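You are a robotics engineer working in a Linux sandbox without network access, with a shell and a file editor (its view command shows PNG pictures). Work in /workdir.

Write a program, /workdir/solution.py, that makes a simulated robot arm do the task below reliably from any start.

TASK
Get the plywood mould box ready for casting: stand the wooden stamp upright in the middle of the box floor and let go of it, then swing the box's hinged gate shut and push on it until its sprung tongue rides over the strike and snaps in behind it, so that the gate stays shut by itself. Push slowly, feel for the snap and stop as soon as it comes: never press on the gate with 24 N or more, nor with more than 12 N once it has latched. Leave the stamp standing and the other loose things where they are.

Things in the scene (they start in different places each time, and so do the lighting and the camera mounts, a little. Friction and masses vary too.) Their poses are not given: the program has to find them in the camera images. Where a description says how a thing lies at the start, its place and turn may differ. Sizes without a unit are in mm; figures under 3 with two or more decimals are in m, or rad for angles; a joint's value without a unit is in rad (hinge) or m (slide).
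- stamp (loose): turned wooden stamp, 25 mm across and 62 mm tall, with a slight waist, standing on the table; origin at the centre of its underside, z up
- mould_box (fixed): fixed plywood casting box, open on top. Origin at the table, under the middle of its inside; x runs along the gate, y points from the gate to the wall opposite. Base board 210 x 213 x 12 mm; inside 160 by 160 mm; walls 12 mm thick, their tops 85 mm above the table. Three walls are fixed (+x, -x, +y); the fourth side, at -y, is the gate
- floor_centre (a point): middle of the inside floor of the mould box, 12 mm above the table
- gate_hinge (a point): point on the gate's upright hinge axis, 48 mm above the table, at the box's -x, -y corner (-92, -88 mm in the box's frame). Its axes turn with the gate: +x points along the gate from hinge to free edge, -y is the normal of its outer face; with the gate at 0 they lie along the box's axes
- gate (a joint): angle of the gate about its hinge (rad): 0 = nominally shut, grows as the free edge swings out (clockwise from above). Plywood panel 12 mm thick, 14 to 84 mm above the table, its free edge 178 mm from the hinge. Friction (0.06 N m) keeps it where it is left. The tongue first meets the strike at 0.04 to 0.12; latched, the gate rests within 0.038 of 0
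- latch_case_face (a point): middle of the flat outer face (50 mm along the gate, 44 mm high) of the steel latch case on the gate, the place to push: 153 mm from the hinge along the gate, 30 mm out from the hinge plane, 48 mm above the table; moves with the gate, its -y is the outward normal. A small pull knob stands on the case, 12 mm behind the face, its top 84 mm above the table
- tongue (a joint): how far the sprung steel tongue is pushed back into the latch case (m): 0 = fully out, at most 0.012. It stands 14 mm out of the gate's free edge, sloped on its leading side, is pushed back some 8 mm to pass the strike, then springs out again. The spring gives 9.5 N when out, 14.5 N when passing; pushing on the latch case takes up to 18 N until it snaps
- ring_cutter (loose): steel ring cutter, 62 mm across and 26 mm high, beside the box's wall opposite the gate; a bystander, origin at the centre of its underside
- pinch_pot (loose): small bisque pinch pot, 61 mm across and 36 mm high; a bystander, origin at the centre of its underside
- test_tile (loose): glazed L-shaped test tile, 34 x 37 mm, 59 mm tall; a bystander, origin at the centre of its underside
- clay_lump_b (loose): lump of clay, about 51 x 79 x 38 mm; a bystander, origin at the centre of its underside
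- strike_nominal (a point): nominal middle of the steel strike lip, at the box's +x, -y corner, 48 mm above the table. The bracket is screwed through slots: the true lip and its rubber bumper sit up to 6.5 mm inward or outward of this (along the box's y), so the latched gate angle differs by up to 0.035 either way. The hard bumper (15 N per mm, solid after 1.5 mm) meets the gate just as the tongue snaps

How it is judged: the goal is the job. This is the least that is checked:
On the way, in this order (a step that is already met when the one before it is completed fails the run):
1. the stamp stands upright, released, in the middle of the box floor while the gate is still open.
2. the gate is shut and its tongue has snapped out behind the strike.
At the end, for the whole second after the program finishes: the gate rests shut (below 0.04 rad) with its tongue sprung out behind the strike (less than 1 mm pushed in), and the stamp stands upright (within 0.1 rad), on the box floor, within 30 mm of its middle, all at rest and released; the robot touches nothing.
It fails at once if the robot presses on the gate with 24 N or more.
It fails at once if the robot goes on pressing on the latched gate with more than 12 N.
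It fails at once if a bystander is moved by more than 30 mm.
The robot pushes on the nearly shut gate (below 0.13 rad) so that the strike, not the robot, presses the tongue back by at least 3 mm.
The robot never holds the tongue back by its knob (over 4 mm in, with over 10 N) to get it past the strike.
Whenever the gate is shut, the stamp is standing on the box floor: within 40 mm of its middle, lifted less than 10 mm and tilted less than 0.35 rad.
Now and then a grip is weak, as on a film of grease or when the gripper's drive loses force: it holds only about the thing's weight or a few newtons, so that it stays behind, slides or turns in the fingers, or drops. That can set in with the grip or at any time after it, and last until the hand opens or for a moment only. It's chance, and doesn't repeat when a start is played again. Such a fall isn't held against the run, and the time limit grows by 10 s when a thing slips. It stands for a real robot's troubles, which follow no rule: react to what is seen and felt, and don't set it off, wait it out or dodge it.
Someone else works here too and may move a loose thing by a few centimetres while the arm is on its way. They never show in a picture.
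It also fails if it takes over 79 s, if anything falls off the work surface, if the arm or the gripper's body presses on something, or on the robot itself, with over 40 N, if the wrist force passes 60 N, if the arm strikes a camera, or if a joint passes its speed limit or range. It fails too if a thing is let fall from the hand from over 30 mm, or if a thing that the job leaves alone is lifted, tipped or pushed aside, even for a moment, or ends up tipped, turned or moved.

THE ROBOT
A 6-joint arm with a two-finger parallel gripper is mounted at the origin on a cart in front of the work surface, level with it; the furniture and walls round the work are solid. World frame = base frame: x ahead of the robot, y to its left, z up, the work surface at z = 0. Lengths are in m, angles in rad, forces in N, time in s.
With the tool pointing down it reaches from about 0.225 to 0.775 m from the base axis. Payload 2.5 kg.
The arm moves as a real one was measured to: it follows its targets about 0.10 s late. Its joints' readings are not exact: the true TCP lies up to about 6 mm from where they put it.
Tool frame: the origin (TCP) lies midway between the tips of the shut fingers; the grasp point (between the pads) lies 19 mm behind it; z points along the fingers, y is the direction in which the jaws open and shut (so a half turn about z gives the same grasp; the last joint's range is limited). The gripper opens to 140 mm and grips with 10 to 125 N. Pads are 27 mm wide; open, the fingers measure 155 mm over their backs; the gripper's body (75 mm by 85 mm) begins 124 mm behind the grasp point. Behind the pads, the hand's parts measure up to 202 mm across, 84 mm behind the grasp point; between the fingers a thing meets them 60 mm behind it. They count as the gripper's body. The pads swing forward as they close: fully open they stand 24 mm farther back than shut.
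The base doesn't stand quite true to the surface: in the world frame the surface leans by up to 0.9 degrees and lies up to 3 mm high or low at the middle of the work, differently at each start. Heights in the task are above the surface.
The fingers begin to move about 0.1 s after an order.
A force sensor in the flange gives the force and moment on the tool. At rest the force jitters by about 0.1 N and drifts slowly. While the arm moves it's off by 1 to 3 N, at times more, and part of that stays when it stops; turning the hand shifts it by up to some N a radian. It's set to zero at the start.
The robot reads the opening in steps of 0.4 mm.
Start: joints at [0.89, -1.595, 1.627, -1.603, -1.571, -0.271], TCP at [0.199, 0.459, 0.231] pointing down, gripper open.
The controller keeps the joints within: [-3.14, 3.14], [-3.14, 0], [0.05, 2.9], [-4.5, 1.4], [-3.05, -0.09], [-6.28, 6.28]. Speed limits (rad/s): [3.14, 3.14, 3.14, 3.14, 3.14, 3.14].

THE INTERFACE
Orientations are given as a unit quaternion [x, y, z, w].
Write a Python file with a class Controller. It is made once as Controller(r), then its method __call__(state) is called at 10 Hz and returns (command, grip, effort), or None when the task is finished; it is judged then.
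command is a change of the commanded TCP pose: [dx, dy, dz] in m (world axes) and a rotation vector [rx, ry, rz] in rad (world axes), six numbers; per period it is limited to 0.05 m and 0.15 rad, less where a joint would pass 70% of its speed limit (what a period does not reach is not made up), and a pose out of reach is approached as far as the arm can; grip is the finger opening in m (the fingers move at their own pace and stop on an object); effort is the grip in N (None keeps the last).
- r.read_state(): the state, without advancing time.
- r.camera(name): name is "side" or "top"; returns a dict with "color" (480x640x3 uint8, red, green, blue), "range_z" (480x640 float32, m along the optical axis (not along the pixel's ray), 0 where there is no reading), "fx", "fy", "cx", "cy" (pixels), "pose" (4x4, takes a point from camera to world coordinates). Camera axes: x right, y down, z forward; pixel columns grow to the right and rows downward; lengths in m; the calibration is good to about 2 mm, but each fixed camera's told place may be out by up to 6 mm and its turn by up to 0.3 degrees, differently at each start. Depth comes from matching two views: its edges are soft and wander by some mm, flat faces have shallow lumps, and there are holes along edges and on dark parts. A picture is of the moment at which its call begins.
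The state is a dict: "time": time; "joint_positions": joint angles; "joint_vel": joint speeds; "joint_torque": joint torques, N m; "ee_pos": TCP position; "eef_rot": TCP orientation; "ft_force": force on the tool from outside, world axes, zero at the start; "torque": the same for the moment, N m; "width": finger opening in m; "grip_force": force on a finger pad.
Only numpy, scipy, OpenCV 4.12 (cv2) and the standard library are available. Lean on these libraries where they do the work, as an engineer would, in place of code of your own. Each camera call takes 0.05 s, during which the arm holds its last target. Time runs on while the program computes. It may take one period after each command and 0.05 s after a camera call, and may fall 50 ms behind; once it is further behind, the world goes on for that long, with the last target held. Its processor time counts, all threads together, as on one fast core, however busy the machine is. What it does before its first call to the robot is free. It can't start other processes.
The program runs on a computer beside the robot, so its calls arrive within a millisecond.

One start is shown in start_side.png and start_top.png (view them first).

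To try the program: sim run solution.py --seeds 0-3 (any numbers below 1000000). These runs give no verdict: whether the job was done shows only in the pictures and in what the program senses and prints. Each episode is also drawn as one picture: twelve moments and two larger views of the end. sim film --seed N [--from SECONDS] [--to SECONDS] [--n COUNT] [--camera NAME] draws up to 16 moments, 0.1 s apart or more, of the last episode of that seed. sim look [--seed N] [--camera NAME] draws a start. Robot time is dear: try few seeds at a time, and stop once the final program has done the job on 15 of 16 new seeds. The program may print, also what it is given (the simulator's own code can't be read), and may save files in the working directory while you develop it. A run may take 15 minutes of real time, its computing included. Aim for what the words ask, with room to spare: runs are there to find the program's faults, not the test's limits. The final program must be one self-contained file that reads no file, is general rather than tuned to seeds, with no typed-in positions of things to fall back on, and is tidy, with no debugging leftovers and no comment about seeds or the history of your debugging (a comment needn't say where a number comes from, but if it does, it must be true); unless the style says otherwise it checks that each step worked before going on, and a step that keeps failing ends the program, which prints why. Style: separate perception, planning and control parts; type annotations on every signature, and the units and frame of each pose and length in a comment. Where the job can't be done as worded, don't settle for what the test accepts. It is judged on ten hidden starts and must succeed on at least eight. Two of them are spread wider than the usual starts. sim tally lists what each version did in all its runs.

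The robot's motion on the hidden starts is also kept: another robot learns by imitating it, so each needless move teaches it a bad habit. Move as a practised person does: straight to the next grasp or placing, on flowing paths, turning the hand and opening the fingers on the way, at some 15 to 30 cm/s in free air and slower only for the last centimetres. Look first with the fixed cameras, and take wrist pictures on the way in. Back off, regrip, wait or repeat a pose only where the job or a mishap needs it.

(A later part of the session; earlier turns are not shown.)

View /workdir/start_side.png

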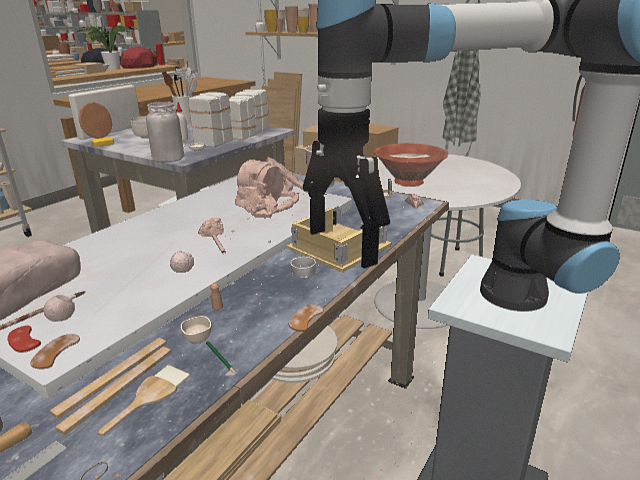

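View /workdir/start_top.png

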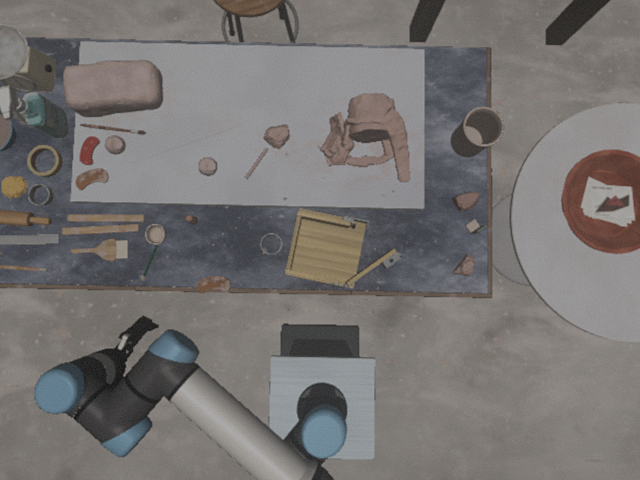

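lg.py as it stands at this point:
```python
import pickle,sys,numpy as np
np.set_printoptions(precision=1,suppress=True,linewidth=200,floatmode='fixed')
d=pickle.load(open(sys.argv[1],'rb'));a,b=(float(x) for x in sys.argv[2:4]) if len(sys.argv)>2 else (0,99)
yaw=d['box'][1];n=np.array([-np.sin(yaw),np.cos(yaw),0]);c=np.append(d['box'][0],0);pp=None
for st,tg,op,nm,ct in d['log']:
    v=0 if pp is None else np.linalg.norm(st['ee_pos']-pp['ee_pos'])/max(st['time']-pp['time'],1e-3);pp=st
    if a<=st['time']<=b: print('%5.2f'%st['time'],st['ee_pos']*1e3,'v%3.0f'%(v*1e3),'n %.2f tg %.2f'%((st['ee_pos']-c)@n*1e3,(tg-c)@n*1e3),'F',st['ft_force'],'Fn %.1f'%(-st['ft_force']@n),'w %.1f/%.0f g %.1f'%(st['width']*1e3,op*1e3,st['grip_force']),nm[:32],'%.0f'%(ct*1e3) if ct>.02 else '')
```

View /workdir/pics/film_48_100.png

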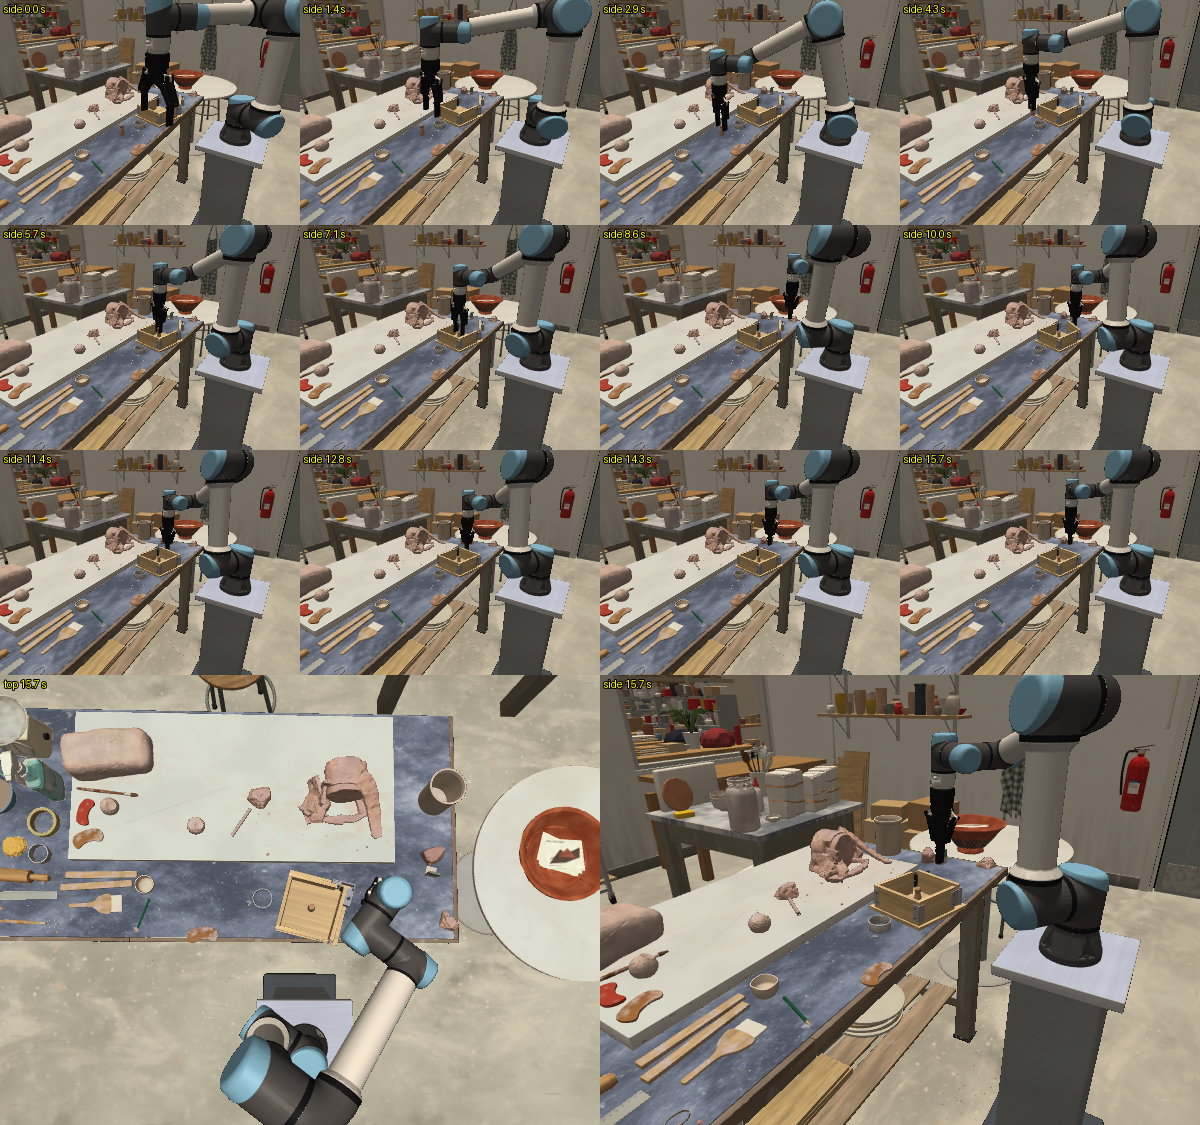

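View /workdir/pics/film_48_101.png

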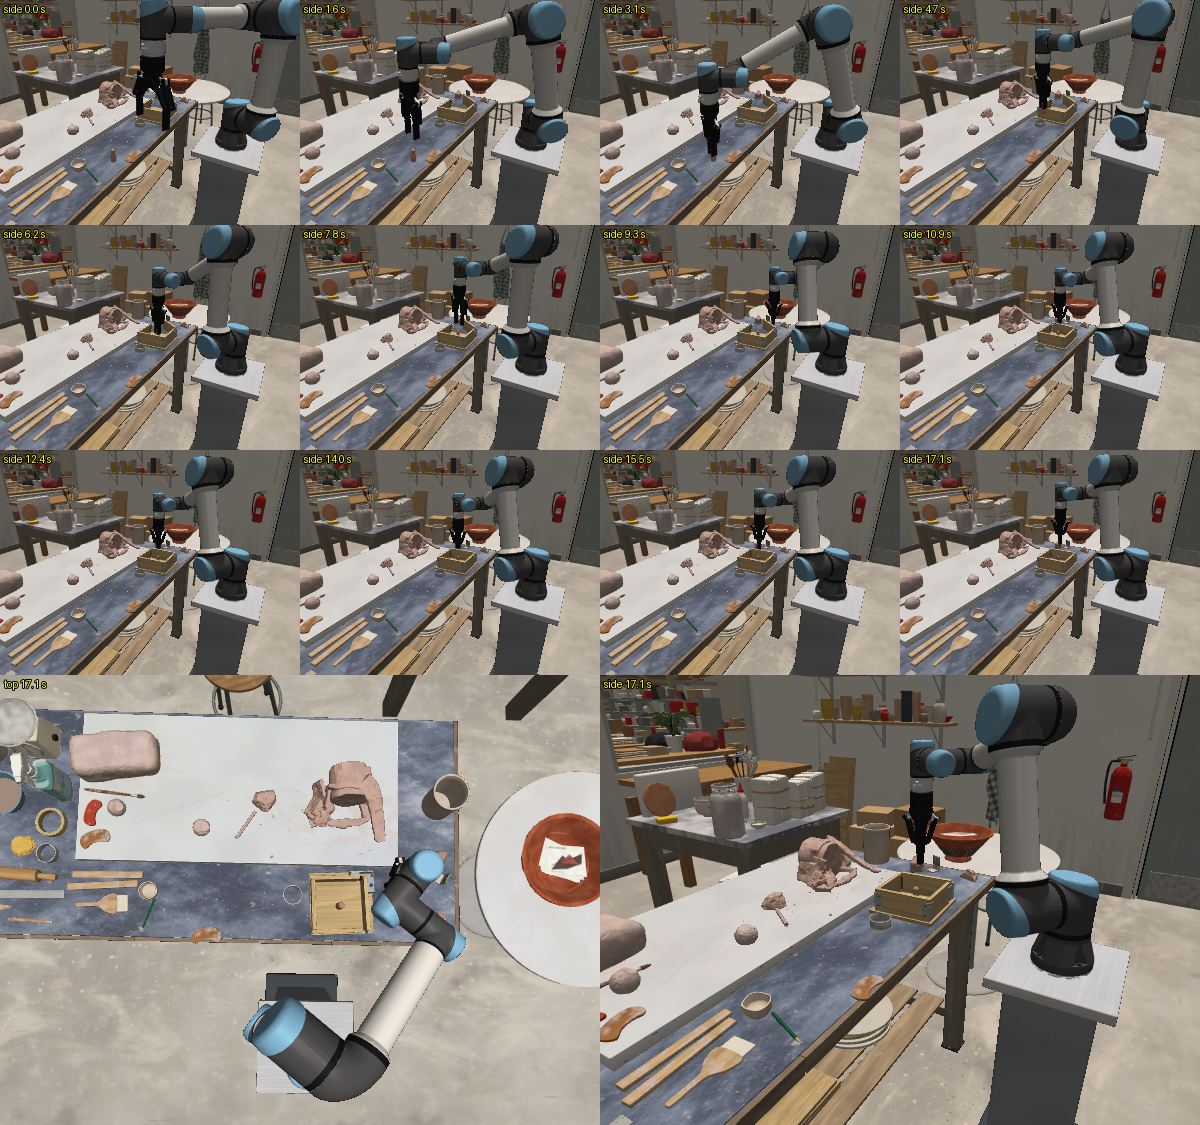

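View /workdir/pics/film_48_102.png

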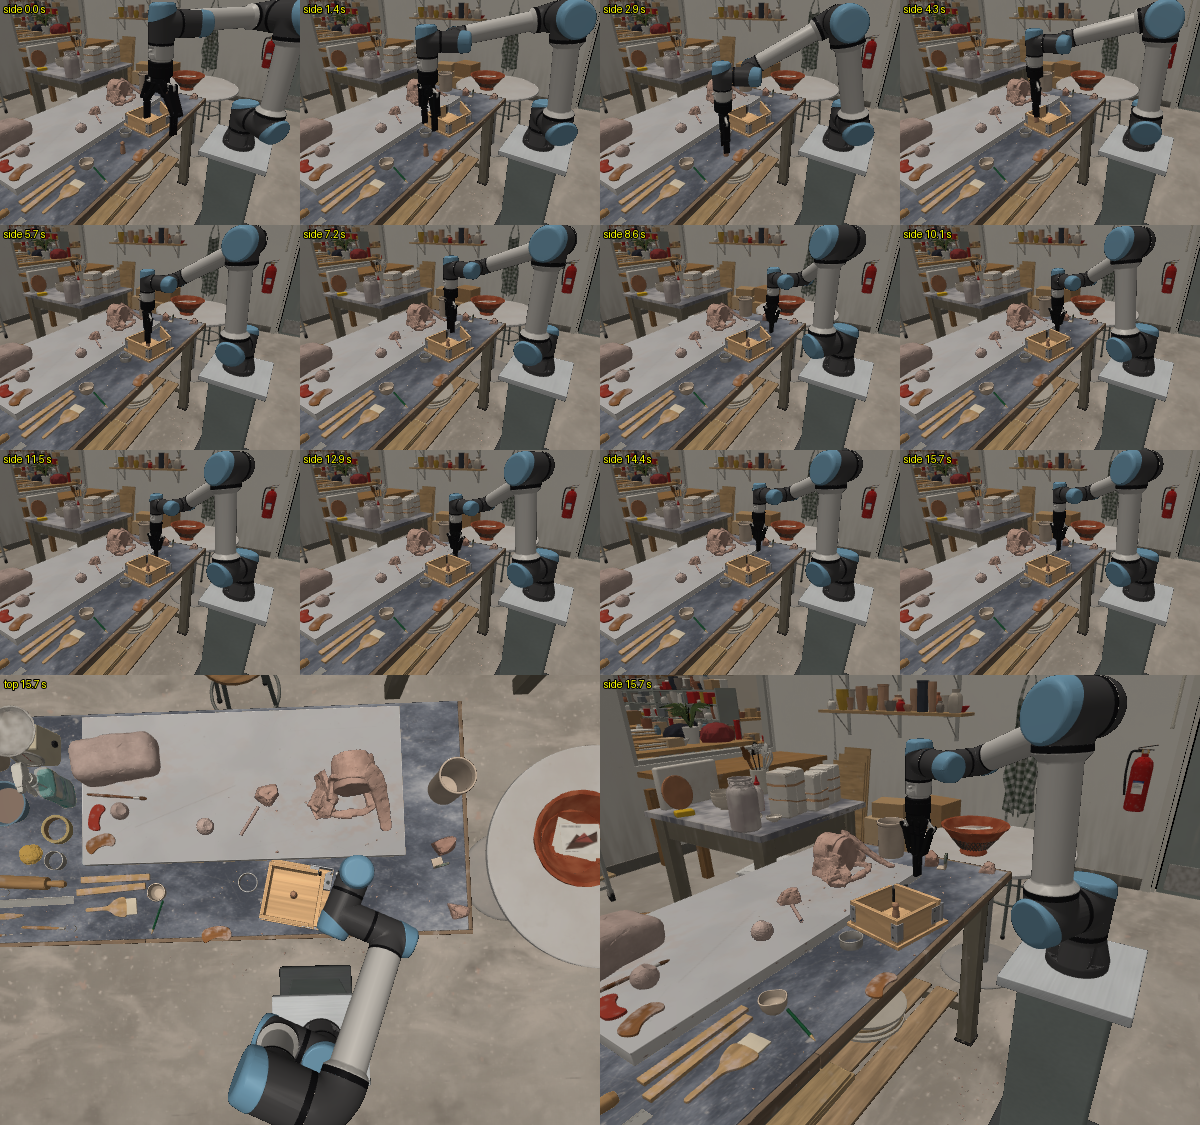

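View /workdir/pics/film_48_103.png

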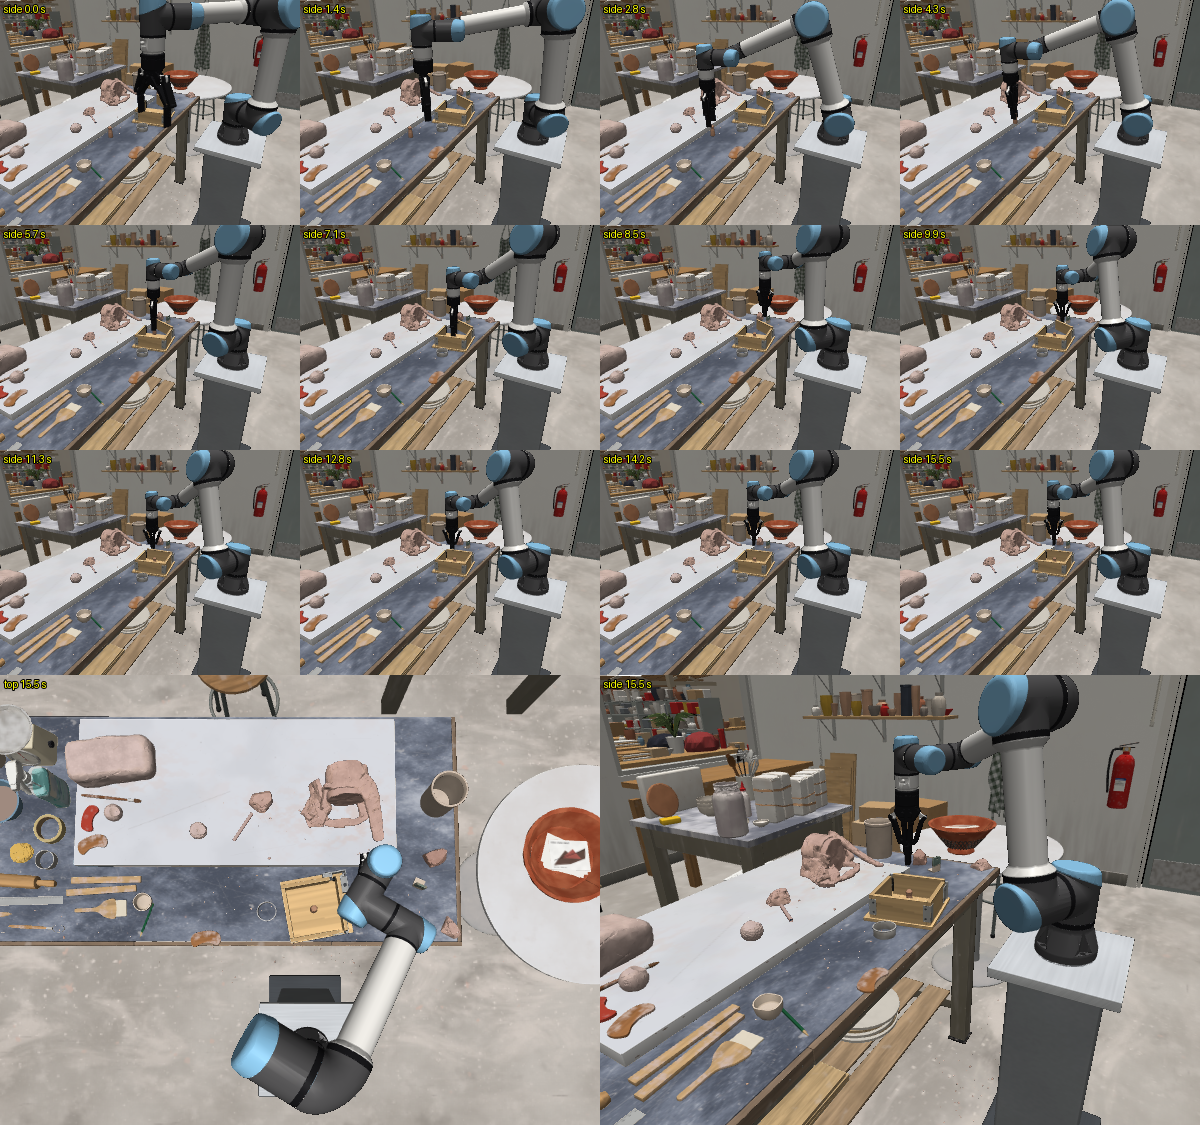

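```bash
cd /workdir && sim run solution.py --seeds 104-109
```

```text
seed 104: ran (16.39 s, 0.24 s of it while the program computed)
  peaks (forces smoothed over 0.04 s; joint_speed as a share of its limit): {'wrist_N': 23.8, 'joint_speed': 0.26}
  printed:
    The stamp stands in the box and the gate is latched.
seed 105: ran (15.84 s, 0.24 s of it while the program computed)
  peaks (forces smoothed over 0.04 s; joint_speed as a share of its limit): {'wrist_N': 23.1, 'joint_speed': 0.35}; upsets: ['stamp was moved 29 mm at 1.5 s']
  printed:
    At 2.0 s the stamp has been moved.
    The stamp stands in the box and the gate is latched.
seed 106: ran (17.09 s, 0.24 s of it while the program computed)
  peaks (forces smoothed over 0.04 s; joint_speed as a share of its limit): {'wrist_N': 16.43, 'joint_speed': 0.27}
  printed:
    The stamp stands in the box and the gate is latched.
seed 107: ran (17.57 s, 0.23 s of it while the program computed)
  peaks (forces smoothed over 0.04 s; joint_speed as a share of its limit): {'wrist_N': 16.72, 'joint_speed': 0.39}
  printed:
    The stamp stands in the box and the gate is latched.
seed 108: ran (16.35 s, 0.2 s of it while the program computed)
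  peaks (forces smoothed over 0.04 s; joint_speed as a share of its limit): {'wrist_N': 17.35, 'joint_speed': 0.29}; upsets: ['stamp was moved 27 mm at 1.0 s']
  printed:
    At 1.2 s the stamp has been moved.
    The stamp stands in the box and the gate is latched.
seed 109: ran (17.54 s, 0.19 s of it while the program computed)
  peaks (forces smoothed over 0.04 s; joint_speed as a share of its limit): {'wrist_N': 20.03, 'joint_speed': 0.28}
  printed:
    The stamp stands in the box and the gate is latched.
seed 104 drawn, picture: /workdir/pics/film_54_104.png
seed 105 drawn, picture: /workdir/pics/film_54_105.png
seed 106 drawn, picture: /workdir/pics/film_54_106.png
seed 107 drawn, picture: /workdir/pics/film_54_107.png
seed 108 drawn, picture: /workdir/pics/film_54_108.png
seed 109 drawn, picture: /workdir/pics/film_54_109.png
6 run
```

```bash
cd /workdir && cat > crop.py <<'E'
import sys,cv2,numpy as np
T=[]
for f in sys.argv[1:]:
    im=cv2.imread(f); c=cv2.resize(im[840:960,230:410],None,fx=3,fy=3,interpolation=cv2.INTER_CUBIC); d=cv2.resize(im[845:965,830:990],None,fx=3,fy=3,interpolation=cv2.INTER_CUBIC)
    t=np.hstack([c,d]); cv2.putText(t,f.split('_')[-1][:-4],(5,25),0,0.9,(0,255,255),2); T.append(t)
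if len(T)%2: T.append(T[0]*0)
cv2.imwrite('a.png',np.vstack([np.hstack(T[i:i+2]) for i in range(0,len(T),2)]))
E
python3 crop.py pics/film_54_10[4-9].png; sim run dev.py --seeds 104-105; for f in $(ls -t data/r_*|head -2); do python3 - $f <<'E'
import pickle,sys,numpy as np
L=pickle.load(open(sys.argv[1],'rb'))['log']
ph={}
for l in L: ph[l[3]]=max(ph.get(l[3],(0,0)),(round(float(np.linalg.norm(l[0]['ft_force'])),1),round(l[0]['time'],1)))
print(sys.argv[1]); [print('  ',k,v) for k,v in ph.items()]
E
done
```

View /workdir/a.png

```text
seed 104: ran (19.86 s, 0.21 s of it while the program computed)
  peaks (forces smoothed over 0.04 s; joint_speed as a share of its limit): {'wrist_N': 18.55, 'joint_speed': 0.26}
  printed:
    At 3.6 s the grip is weak.
    The stamp stands in the box and the gate is latched.
    data/r_0.3841.pkl stamp off centre [ 0.4 -1.1] gate 0.90 yaw -0.18
    press peak 17.4 after [1.0, 1.2, 1.3, 1.8] ride 10.9 t 14.3-17.6
    carry width [20.8, 21.2, 21.5, 21.9] grip 0.8-15.4
seed 105: ran (15.57 s, 0.17 s of it while the program computed)
  peaks (forces smoothed over 0.04 s; joint_speed as a share of its limit): {'wrist_N': 16.68, 'joint_speed': 0.35}; upsets: ['stamp was moved 29 mm at 1.4 s']
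  printed:
    At 1.9 s the stamp has been moved.
    The stamp stands in the box and the gate is latched.
    data/r_0.3973.pkl stamp off centre [-1.  -4.3] gate 0.51 yaw -0.02
    press peak 16.8 after [0.8, 0.7, 1.4, 1.3] ride 8.9 t 11.0-13.3
    carry width [20.4] grip 15.0-15.4
seed 104 drawn, picture: /workdir/pics/film_56_104.png
seed 105 drawn, picture: /workdir/pics/film_56_105.png
2 run
data/r_0.3841.pkl
   _move_stamp/_reach_for_stamp/step (2.1, 0.5)
   _move_stamp/_reach_for_stamp/follow/step (2.2, 2.2)
   _move_stamp/_carry/set_fingers/step (16.2, 9.6)
   _move_stamp/_carry/follow/step (2.0, 7.8)
   _move_stamp/_carry/jump/step (15.3, 9.5)
   _move_stamp/follow/step (1.6, 4.7)
   _look_for_stamp/come_to_rest/step (0.9, 5.1)
   _go_to_gate/follow/step (2.4, 10.5)
   _shut_gate/follow/step (3.4, 12.6)
   _shut_gate/_latch/follow/step (1.4, 13.3)
   _shut_gate/_latch/_press/jump/step (17.5, 17.1)
    (0.6, 18.5)
data/r_0.3973.pkl
   _move_stamp/_reach_for_stamp/step (2.9, 0.7)
   _move_stamp/_reach_for_stamp/follow/step (2.1, 2.2)
   _move_stamp/_carry/set_fingers/step (9.8, 6.7)
   _move_stamp/_carry/follow/step (2.6, 4.7)
   _move_stamp/_carry/jump/step (6.1, 6.6)
   _move_stamp/follow/step (1.4, 7.1)
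   _go_to_gate/follow/step (2.3, 7.3)
   _shut_gate/follow/step (2.6, 8.8)
   _shut_gate/_latch/follow/step (2.6, 9.8)
   _shut_gate/_latch/_press/jump/step (17.9, 13.2)
    (1.7, 14.2)
```

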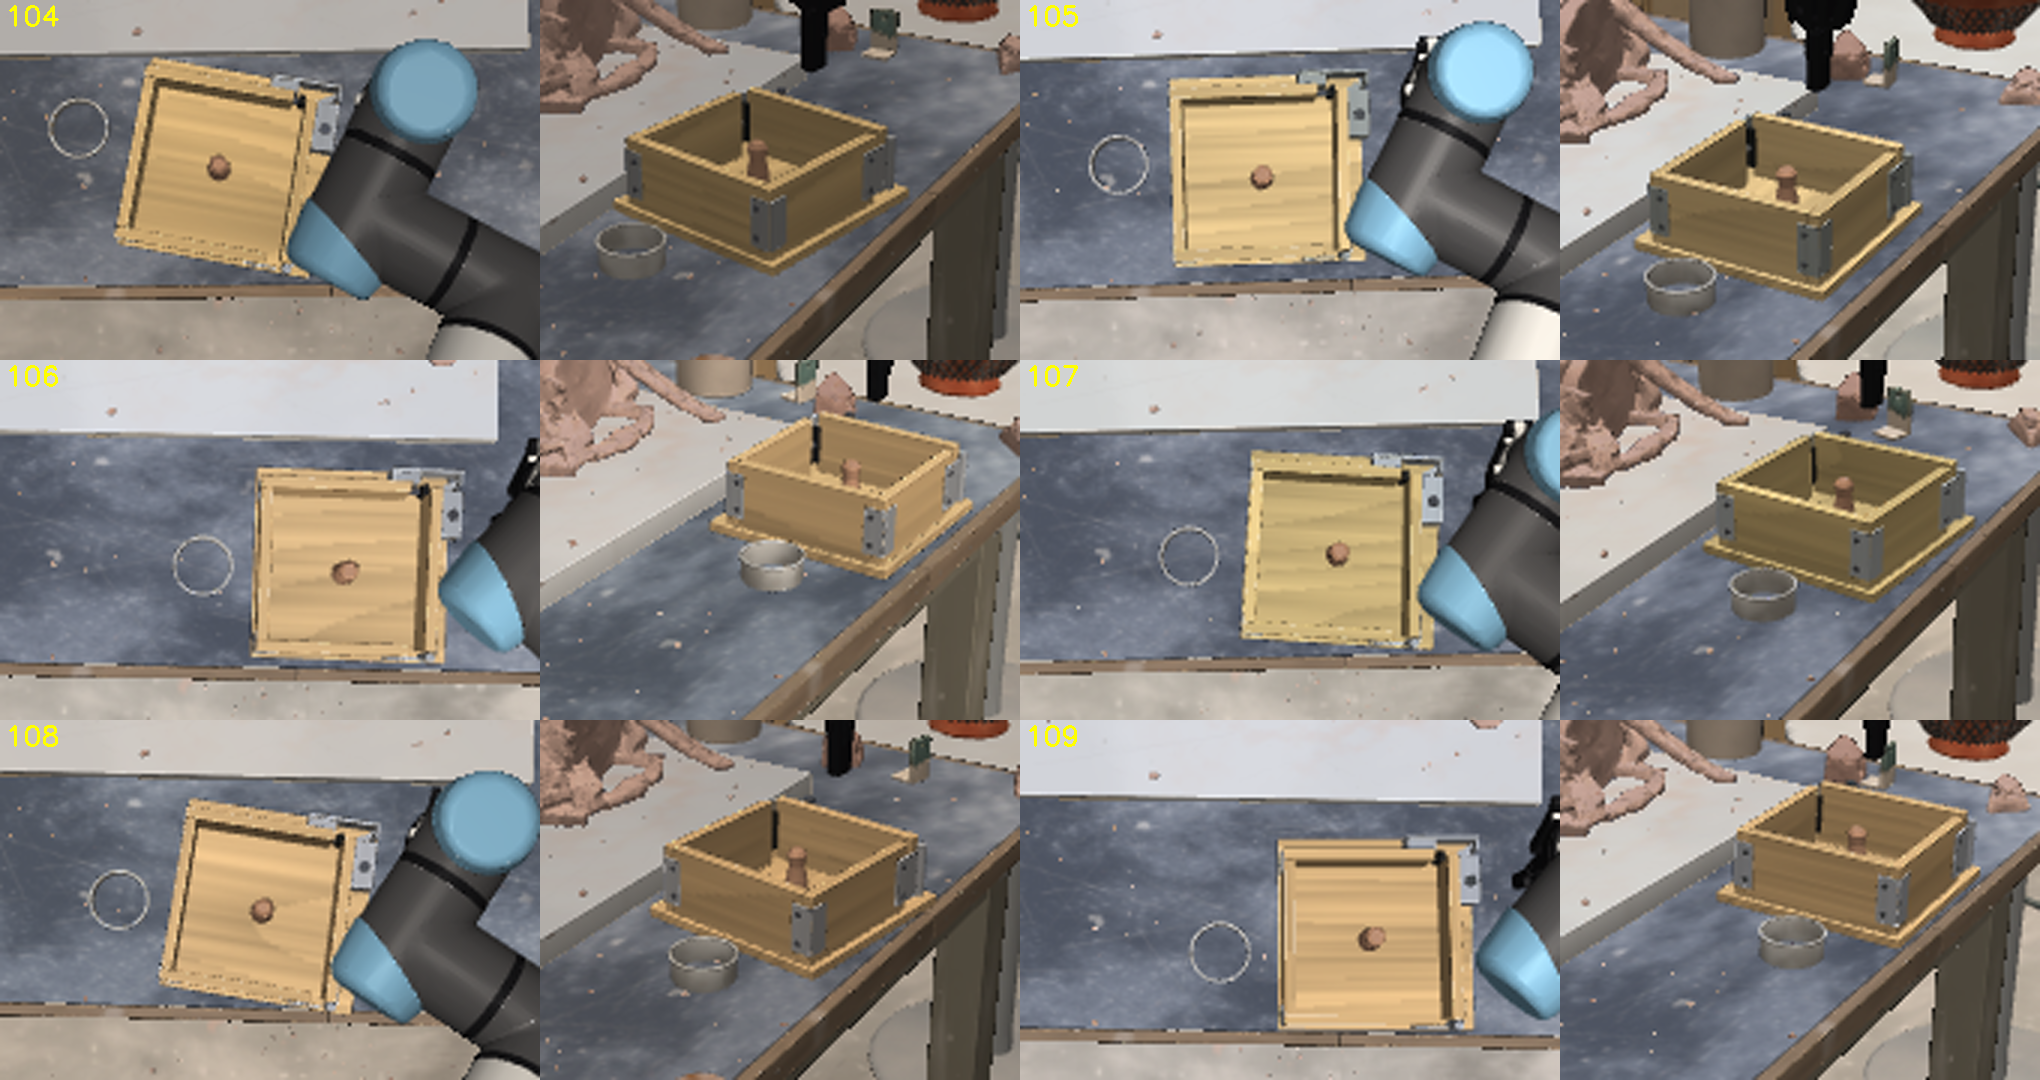

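```bash
cd /workdir && python3 lg.py data/r_0.3841.pkl 2.6 4.6 | cut -c1-200; python3 lg.py data/r_0.3841.pkl 9.0 9.9 | cut -c1-200
```

```bash
cd /workdir && sim run solution.py --seeds 110-115
```

```text
 2.61 [509.1 303.0  56.7] v 94 n 263.41 tg 263.40 F [0.0 0.5 0.2] Fn -0.5 w 60.1/60 g 0.0 _move_stamp/_reach_for_stamp/fol 
 2.71 [509.2 303.0  47.6] v 92 n 263.42 tg 263.40 F [-0.3  0.4  0.3] Fn -0.3 w 60.1/60 g 0.0 _move_stamp/_reach_for_stamp/fol 
 2.81 [509.1 303.0  38.8] v 88 n 263.39 tg 263.40 F [ 0.1 -0.1  0.9] Fn 0.1 w 60.1/60 g 0.0 _move_stamp/_reach_for_stamp/fol 
 2.91 [509.0 303.0  31.6] v 71 n 263.33 tg 263.40 F [ 0.0  0.3 -0.3] Fn -0.3 w 60.1/60 g 0.0 _move_stamp/_reach_for_stamp/fol 
 3.01 [509.0 303.0  27.4] v 42 n 263.34 tg 263.40 F [-0.3  0.1 -0.1] Fn 0.0 w 60.1/0 g 0.0 _move_stamp/_carry/set_fingers/s 
 3.11 [509.0 303.0  25.8] v 16 n 263.35 tg 263.40 F [-0.3 -0.0  0.2] Fn 0.1 w 60.1/0 g 0.0 _move_stamp/_carry/set_fingers/s 
 3.21 [509.1 303.0  25.7] v  2 n 263.39 tg 263.40 F [0.0 0.2 0.7] Fn -0.2 w 37.8/0 g 0.0 _move_stamp/_carry/set_fingers/s 
 3.31 [509.2 303.0  25.8] v  1 n 263.44 tg 263.40 F [-0.3  0.1  1.6] Fn -0.0 w 21.2/0 g 15.3 _move_stamp/_carry/set_fingers/s 
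 3.41 [509.2 303.0  25.7] v  0 n 263.42 tg 263.40 F [-0.3 -0.1  1.5] Fn 0.2 w 21.2/0 g 15.3 _move_stamp/_carry/follow/step 
 3.51 [509.0 303.0  26.4] v  7 n 263.37 tg 263.40 F [-0.1  0.2 -0.2] Fn -0.2 w 21.5/0 g 7.8 _move_stamp/_carry/follow/step 
 3.61 [508.9 302.9  30.3] v 40 n 263.28 tg 263.28 F [ 0.1 -0.2 -1.1] Fn 0.2 w 21.9/0 g 0.6 _move_stamp/_carry/jump/step 
 3.71 [509.6 303.2  34.8] v 45 n 263.63 tg 263.30 F [ 0.2 -0.1  1.6] Fn 0.0 w 21.5/0 g 0.8 _move_stamp/_carry/follow/step 
 3.81 [509.0 302.9  31.1] v 38 n 263.32 tg 263.34 F [ 0.3  0.2 -0.0] Fn -0.2 w 21.5/0 g 2.8 _move_stamp/_carry/follow/step 
 3.91 [509.0 302.9  29.4] v 17 n 263.31 tg 263.38 F [0.2 0.2 0.6] Fn -0.2 w 21.9/0 g 1.4 _move_stamp/_carry/follow/step 
 4.01 [509.0 303.0  27.9] v 15 n 263.35 tg 263.40 F [0.0 0.4 0.4] Fn -0.4 w 21.9/0 g 1.3 _move_stamp/_carry/follow/step 
 4.11 [509.1 303.0  26.5] v 14 n 263.38 tg 263.38 F [-0.1  0.3  0.6] Fn -0.3 w 22.3/60 g 1.3 _move_stamp/_carry/jump/step 
 4.21 [509.1 303.0  26.0] v  5 n 263.36 tg 263.38 F [-0.3  0.2  0.3] Fn -0.1 w 22.3/60 g 1.3 _move_stamp/_carry/set_fingers/s 
 4.31 [509.1 303.0  26.4] v  4 n 263.37 tg 263.38 F [-0.1  0.2  0.5] Fn -0.1 w 44.6/60 g 0.0 _move_stamp/_carry/set_fingers/s 
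 4.41 [509.1 303.0  26.5] v  1 n 263.39 tg 263.38 F [ 0.0 -0.0  0.4] Fn 0.0 w 59.7/60 g 0.0 _move_stamp/follow/step 
 4.51 [509.0 303.0  27.2] v  7 n 263.33 tg 263.37 F [-0.4  0.0 -0.2] Fn 0.0 w 60.1/60 g 0.0 _move_stamp/follow/step 
 9.01 [478.8  40.7  55.4] v 74 n -0.00 tg -0.00 F [-0.3  0.7  0.7] Fn -0.7 w 20.8/0 g 15.1 _move_stamp/_carry/follow/step 
 9.11 [478.9  40.7  49.8] v 57 n -0.00 tg -0.00 F [0.1 0.0 0.6] Fn -0.0 w 20.8/0 g 15.1 _move_stamp/_carry/follow/step 
 9.21 [478.9  40.7  44.6] v 52 n -0.00 tg -0.00 F [0.5 0.0 1.0] Fn -0.1 w 20.8/0 g 15.1 _move_stamp/_carry/follow/step 
 9.31 [478.9  40.7  40.3] v 43 n -0.01 tg -0.00 F [-0.0  0.5  0.5] Fn -0.5 w 20.8/0 g 15.1 _move_stamp/_carry/follow/step 
 9.41 [478.8  40.7  37.3] v 30 n -0.00 tg -0.00 F [ 0.1  0.1 -0.2] Fn -0.1 w 20.8/0 g 15.1 _move_stamp/_carry/follow/step 
 9.51 [479.1  40.7  35.9] v 15 n 0.05 tg 0.05 F [-3.7  1.1 14.9] Fn -0.4 w 21.2/60 g 17.3 _move_stamp/_carry/jump/step 
 9.61 [479.3  40.7  35.9] v  2 n 0.09 tg 0.05 F [-6.1  1.3 15.0] Fn -0.2 w 21.2/60 g 17.7 _move_stamp/_carry/set_fingers/s 
 9.71 [479.1  40.7  35.9] v  1 n 0.06 tg 0.05 F [-0.1 -0.2  0.7] Fn 0.2 w 43.5/60 g 0.0 _move_stamp/_carry/set_fingers/s 
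 9.81 [479.1  40.7  35.9] v  0 n 0.05 tg 0.05 F [-0.0 -0.3  0.5] Fn 0.3 w 59.7/60 g 0.0 _move_stamp/follow/step
```

```text
seed 110: ran (14.77 s, 0.23 s of it while the program computed)
  peaks (forces smoothed over 0.04 s; joint_speed as a share of its limit): {'wrist_N': 22.2, 'joint_speed': 0.32}
  printed:
    The stamp stands in the box and the gate is latched.
seed 111: ran (15.79 s, 0.24 s of it while the program computed)
  peaks (forces smoothed over 0.04 s; joint_speed as a share of its limit): {'wrist_N': 20.81, 'joint_speed': 0.31}
  printed:
    The stamp stands in the box and the gate is latched.
seed 112: ran (16.0 s, 0.25 s of it while the program computed)
  peaks (forces smoothed over 0.04 s; joint_speed as a share of its limit): {'wrist_N': 16.4, 'joint_speed': 0.49}
  printed:
    The stamp stands in the box and the gate is latched.
seed 113: ran (16.67 s, 0.22 s of it while the program computed)
  peaks (forces smoothed over 0.04 s; joint_speed as a share of its limit): {'wrist_N': 18.03, 'joint_speed': 0.31}
  printed:
    The stamp stands in the box and the gate is latched.
seed 114: ran (18.55 s, 0.2 s of it while the program computed)
  peaks (forces smoothed over 0.04 s; joint_speed as a share of its limit): {'wrist_N': 14.84, 'joint_speed': 0.28}
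  printed:
    At 3.7 s the grip is weak.
    The stamp stands in the box and the gate is latched.
seed 115: ran (16.52 s, 0.17 s of it while the program computed)
  peaks (forces smoothed over 0.04 s; joint_speed as a share of its limit): {'wrist_N': 23.19, 'joint_speed': 0.28}
  printed:
    The stamp stands in the box and the gate is latched.
seed 110 drawn, picture: /workdir/pics/film_62_110.png
seed 111 drawn, picture: /workdir/pics/film_62_111.png
seed 112 drawn, picture: /workdir/pics/film_62_112.png
seed 113 drawn, picture: /workdir/pics/film_62_113.png
seed 114 drawn, picture: /workdir/pics/film_62_114.png
seed 115 drawn, picture: /workdir/pics/film_62_115.png
6 run
```

```bash
cd /workdir && python3 crop.py pics/film_62_11[0-5].png; sim tally | tail -4; cat p1.py p2.py p3.py | cmp - solution.py && echo same; grep -n -i -E "seed|debug|todo|pickle|open\(" solution.py; python3 - <<'E'
import ast
t=ast.parse(open('solution.py').read())
for n in ast.walk(t):
    if isinstance(n,ast.FunctionDef):
        if n.returns is None or any(a.annotation is None and a.arg not in('self','cls') for a in n.args.args): print('unannotated',n.name)
import glob,pickle,numpy as np
# where the largest logged force fell, over all logged runs
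for f in sorted(glob.glob('data/r_*.pkl')):
    L=pickle.load(open(f,'rb'))['log']
    g=max([np.linalg.norm(l[0]['ft_force']) for l in L if '_shut_gate' in l[3]],default=0); c=max([np.linalg.norm(l[0]['ft_force']) for l in L if '_carry' in l[3]],default=0)
    print(f,'gate %.1f set-down %.1f'%(g,c))
E
```

View /workdir/a.png

```text
version 8, devdrop.py: 4 runs, on seeds 2-3,6-7; peak wrist force 33 N, highest fall 81 mm, largest shift of a thing to be left alone 2 mm
version 9, devdrop.py: 5 runs, on seeds 0-2,4-5; peak wrist force 28 N, highest fall 60 mm, largest shift of a thing to be left alone 2 mm
version 10, solution.py as it stands: 16 runs, on seeds 100-115; peak wrist force 24 N, highest fall 0 mm, largest shift of a thing to be left alone 0 mm
version 11, dev.py: 2 runs, on seeds 104-105; peak wrist force 19 N, highest fall 0 mm, largest shift of a thing to be left alone 0 mm
same
data/r_0.3659.pkl gate 18.2 set-down 0.0
data/r_0.3670.pkl gate 16.6 set-down 0.0
data/r_0.3686.pkl gate 17.4 set-down 0.0
data/r_0.3747.pkl gate 22.6 set-down 22.3
data/r_0.3799.pkl gate 21.1 set-down 32.3
data/r_0.3816.pkl gate 16.7 set-down 28.8
data/r_0.3818.pkl gate 18.5 set-down 0.0
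data/r_0.3841.pkl gate 17.5 set-down 16.2
data/r_0.3852.pkl gate 16.3 set-down 0.0
data/r_0.3902.pkl gate 22.5 set-down 13.1
data/r_0.3971.pkl gate 17.5 set-down 13.6
data/r_0.3973.pkl gate 17.9 set-down 9.8
data/r_0.3996.pkl gate 35.0 set-down 28.4
data/r_0.4025.pkl gate 17.6 set-down 0.0
data/r_0.4124.pkl gate 18.4 set-down 0.0
data/r_0.4130.pkl gate 18.4 set-down 16.0
data/r_0.4160.pkl gate 14.2 set-down 10.2
```

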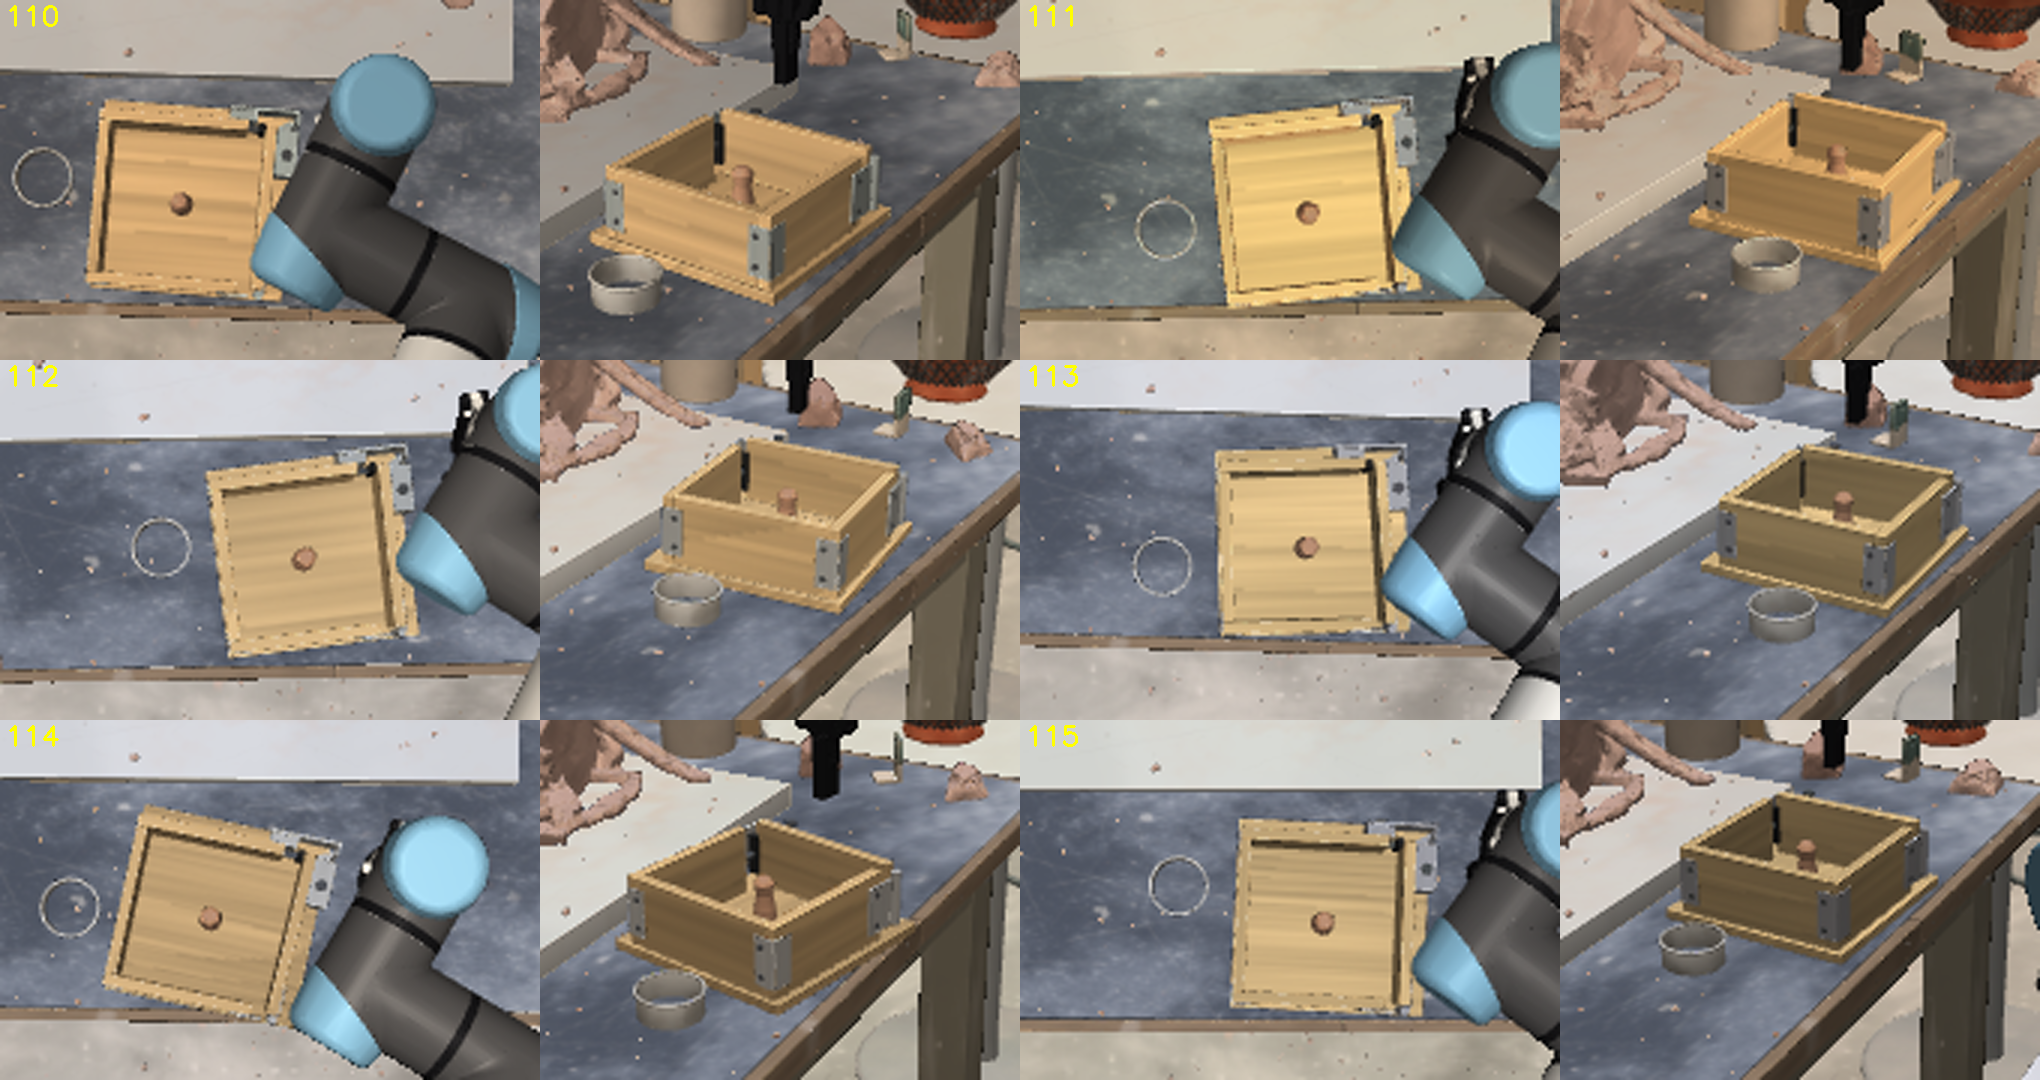

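```bash
cd /workdir && python3 - <<'E'
import pickle,numpy as np,os,time
np.set_printoptions(precision=1,suppress=True)
for n in('0.3747','0.3799','0.3902','0.3996'):
    f='data/r_%s.pkl'%n; L=pickle.load(open(f,'rb'))['log']
    G=[l for l in L if '_shut_gate' in l[3]]
    z=G[0][0]['ft_force']; k=int(np.argmax([np.linalg.norm(l[0]['ft_force']) for l in G]))
    print(f,time.ctime(os.path.getmtime(f)),'free-air before',z,'end',L[-1][0]['ft_force'],'peak',G[k][0]['ft_force'],G[k][3],'t',round(G[k][0]['time'],1),'net %.1f'%max(np.linalg.norm(l[0]['ft_force']-z) for l in G),'q6 %.2f'%G[0][0]['joint_positions'][5])
E
```

```text
data/r_0.3747.pkl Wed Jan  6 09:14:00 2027 free-air before [ 3.9 -7.5  0.3] end [ 3.1 -5.8  0.4] peak [ -2.4 -22.4  -1.1] _shut_gate/_latch/_press/_press/jump/step t 22.2 net 16.2 q6 0.70
data/r_0.3799.pkl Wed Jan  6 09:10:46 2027 free-air before [-1.  -2.7 -0.5] end [-1.4 -3.  -0.6] peak [ -4.6 -20.6  -0.7] _shut_gate/_latch/_press/jump/step t 33.5 net 18.2 q6 -5.54
data/r_0.3902.pkl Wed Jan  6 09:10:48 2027 free-air before [-5.6 -4.2 -1. ] end [-5.1 -3.9  0.4] peak [-10.8 -19.8  -0.4] _shut_gate/_latch/_press/jump/step t 33.2 net 16.4 q6 -5.49
data/r_0.3996.pkl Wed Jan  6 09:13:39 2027 free-air before [ -1.3 -14.8  -2.9] end [ -1.6 -17.2   0.1] peak [-10.6 -33.4  -0. ] _shut_gate/_latch/_press/_press/jump/step t 32.9 net 21.0 q6 0.84
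```

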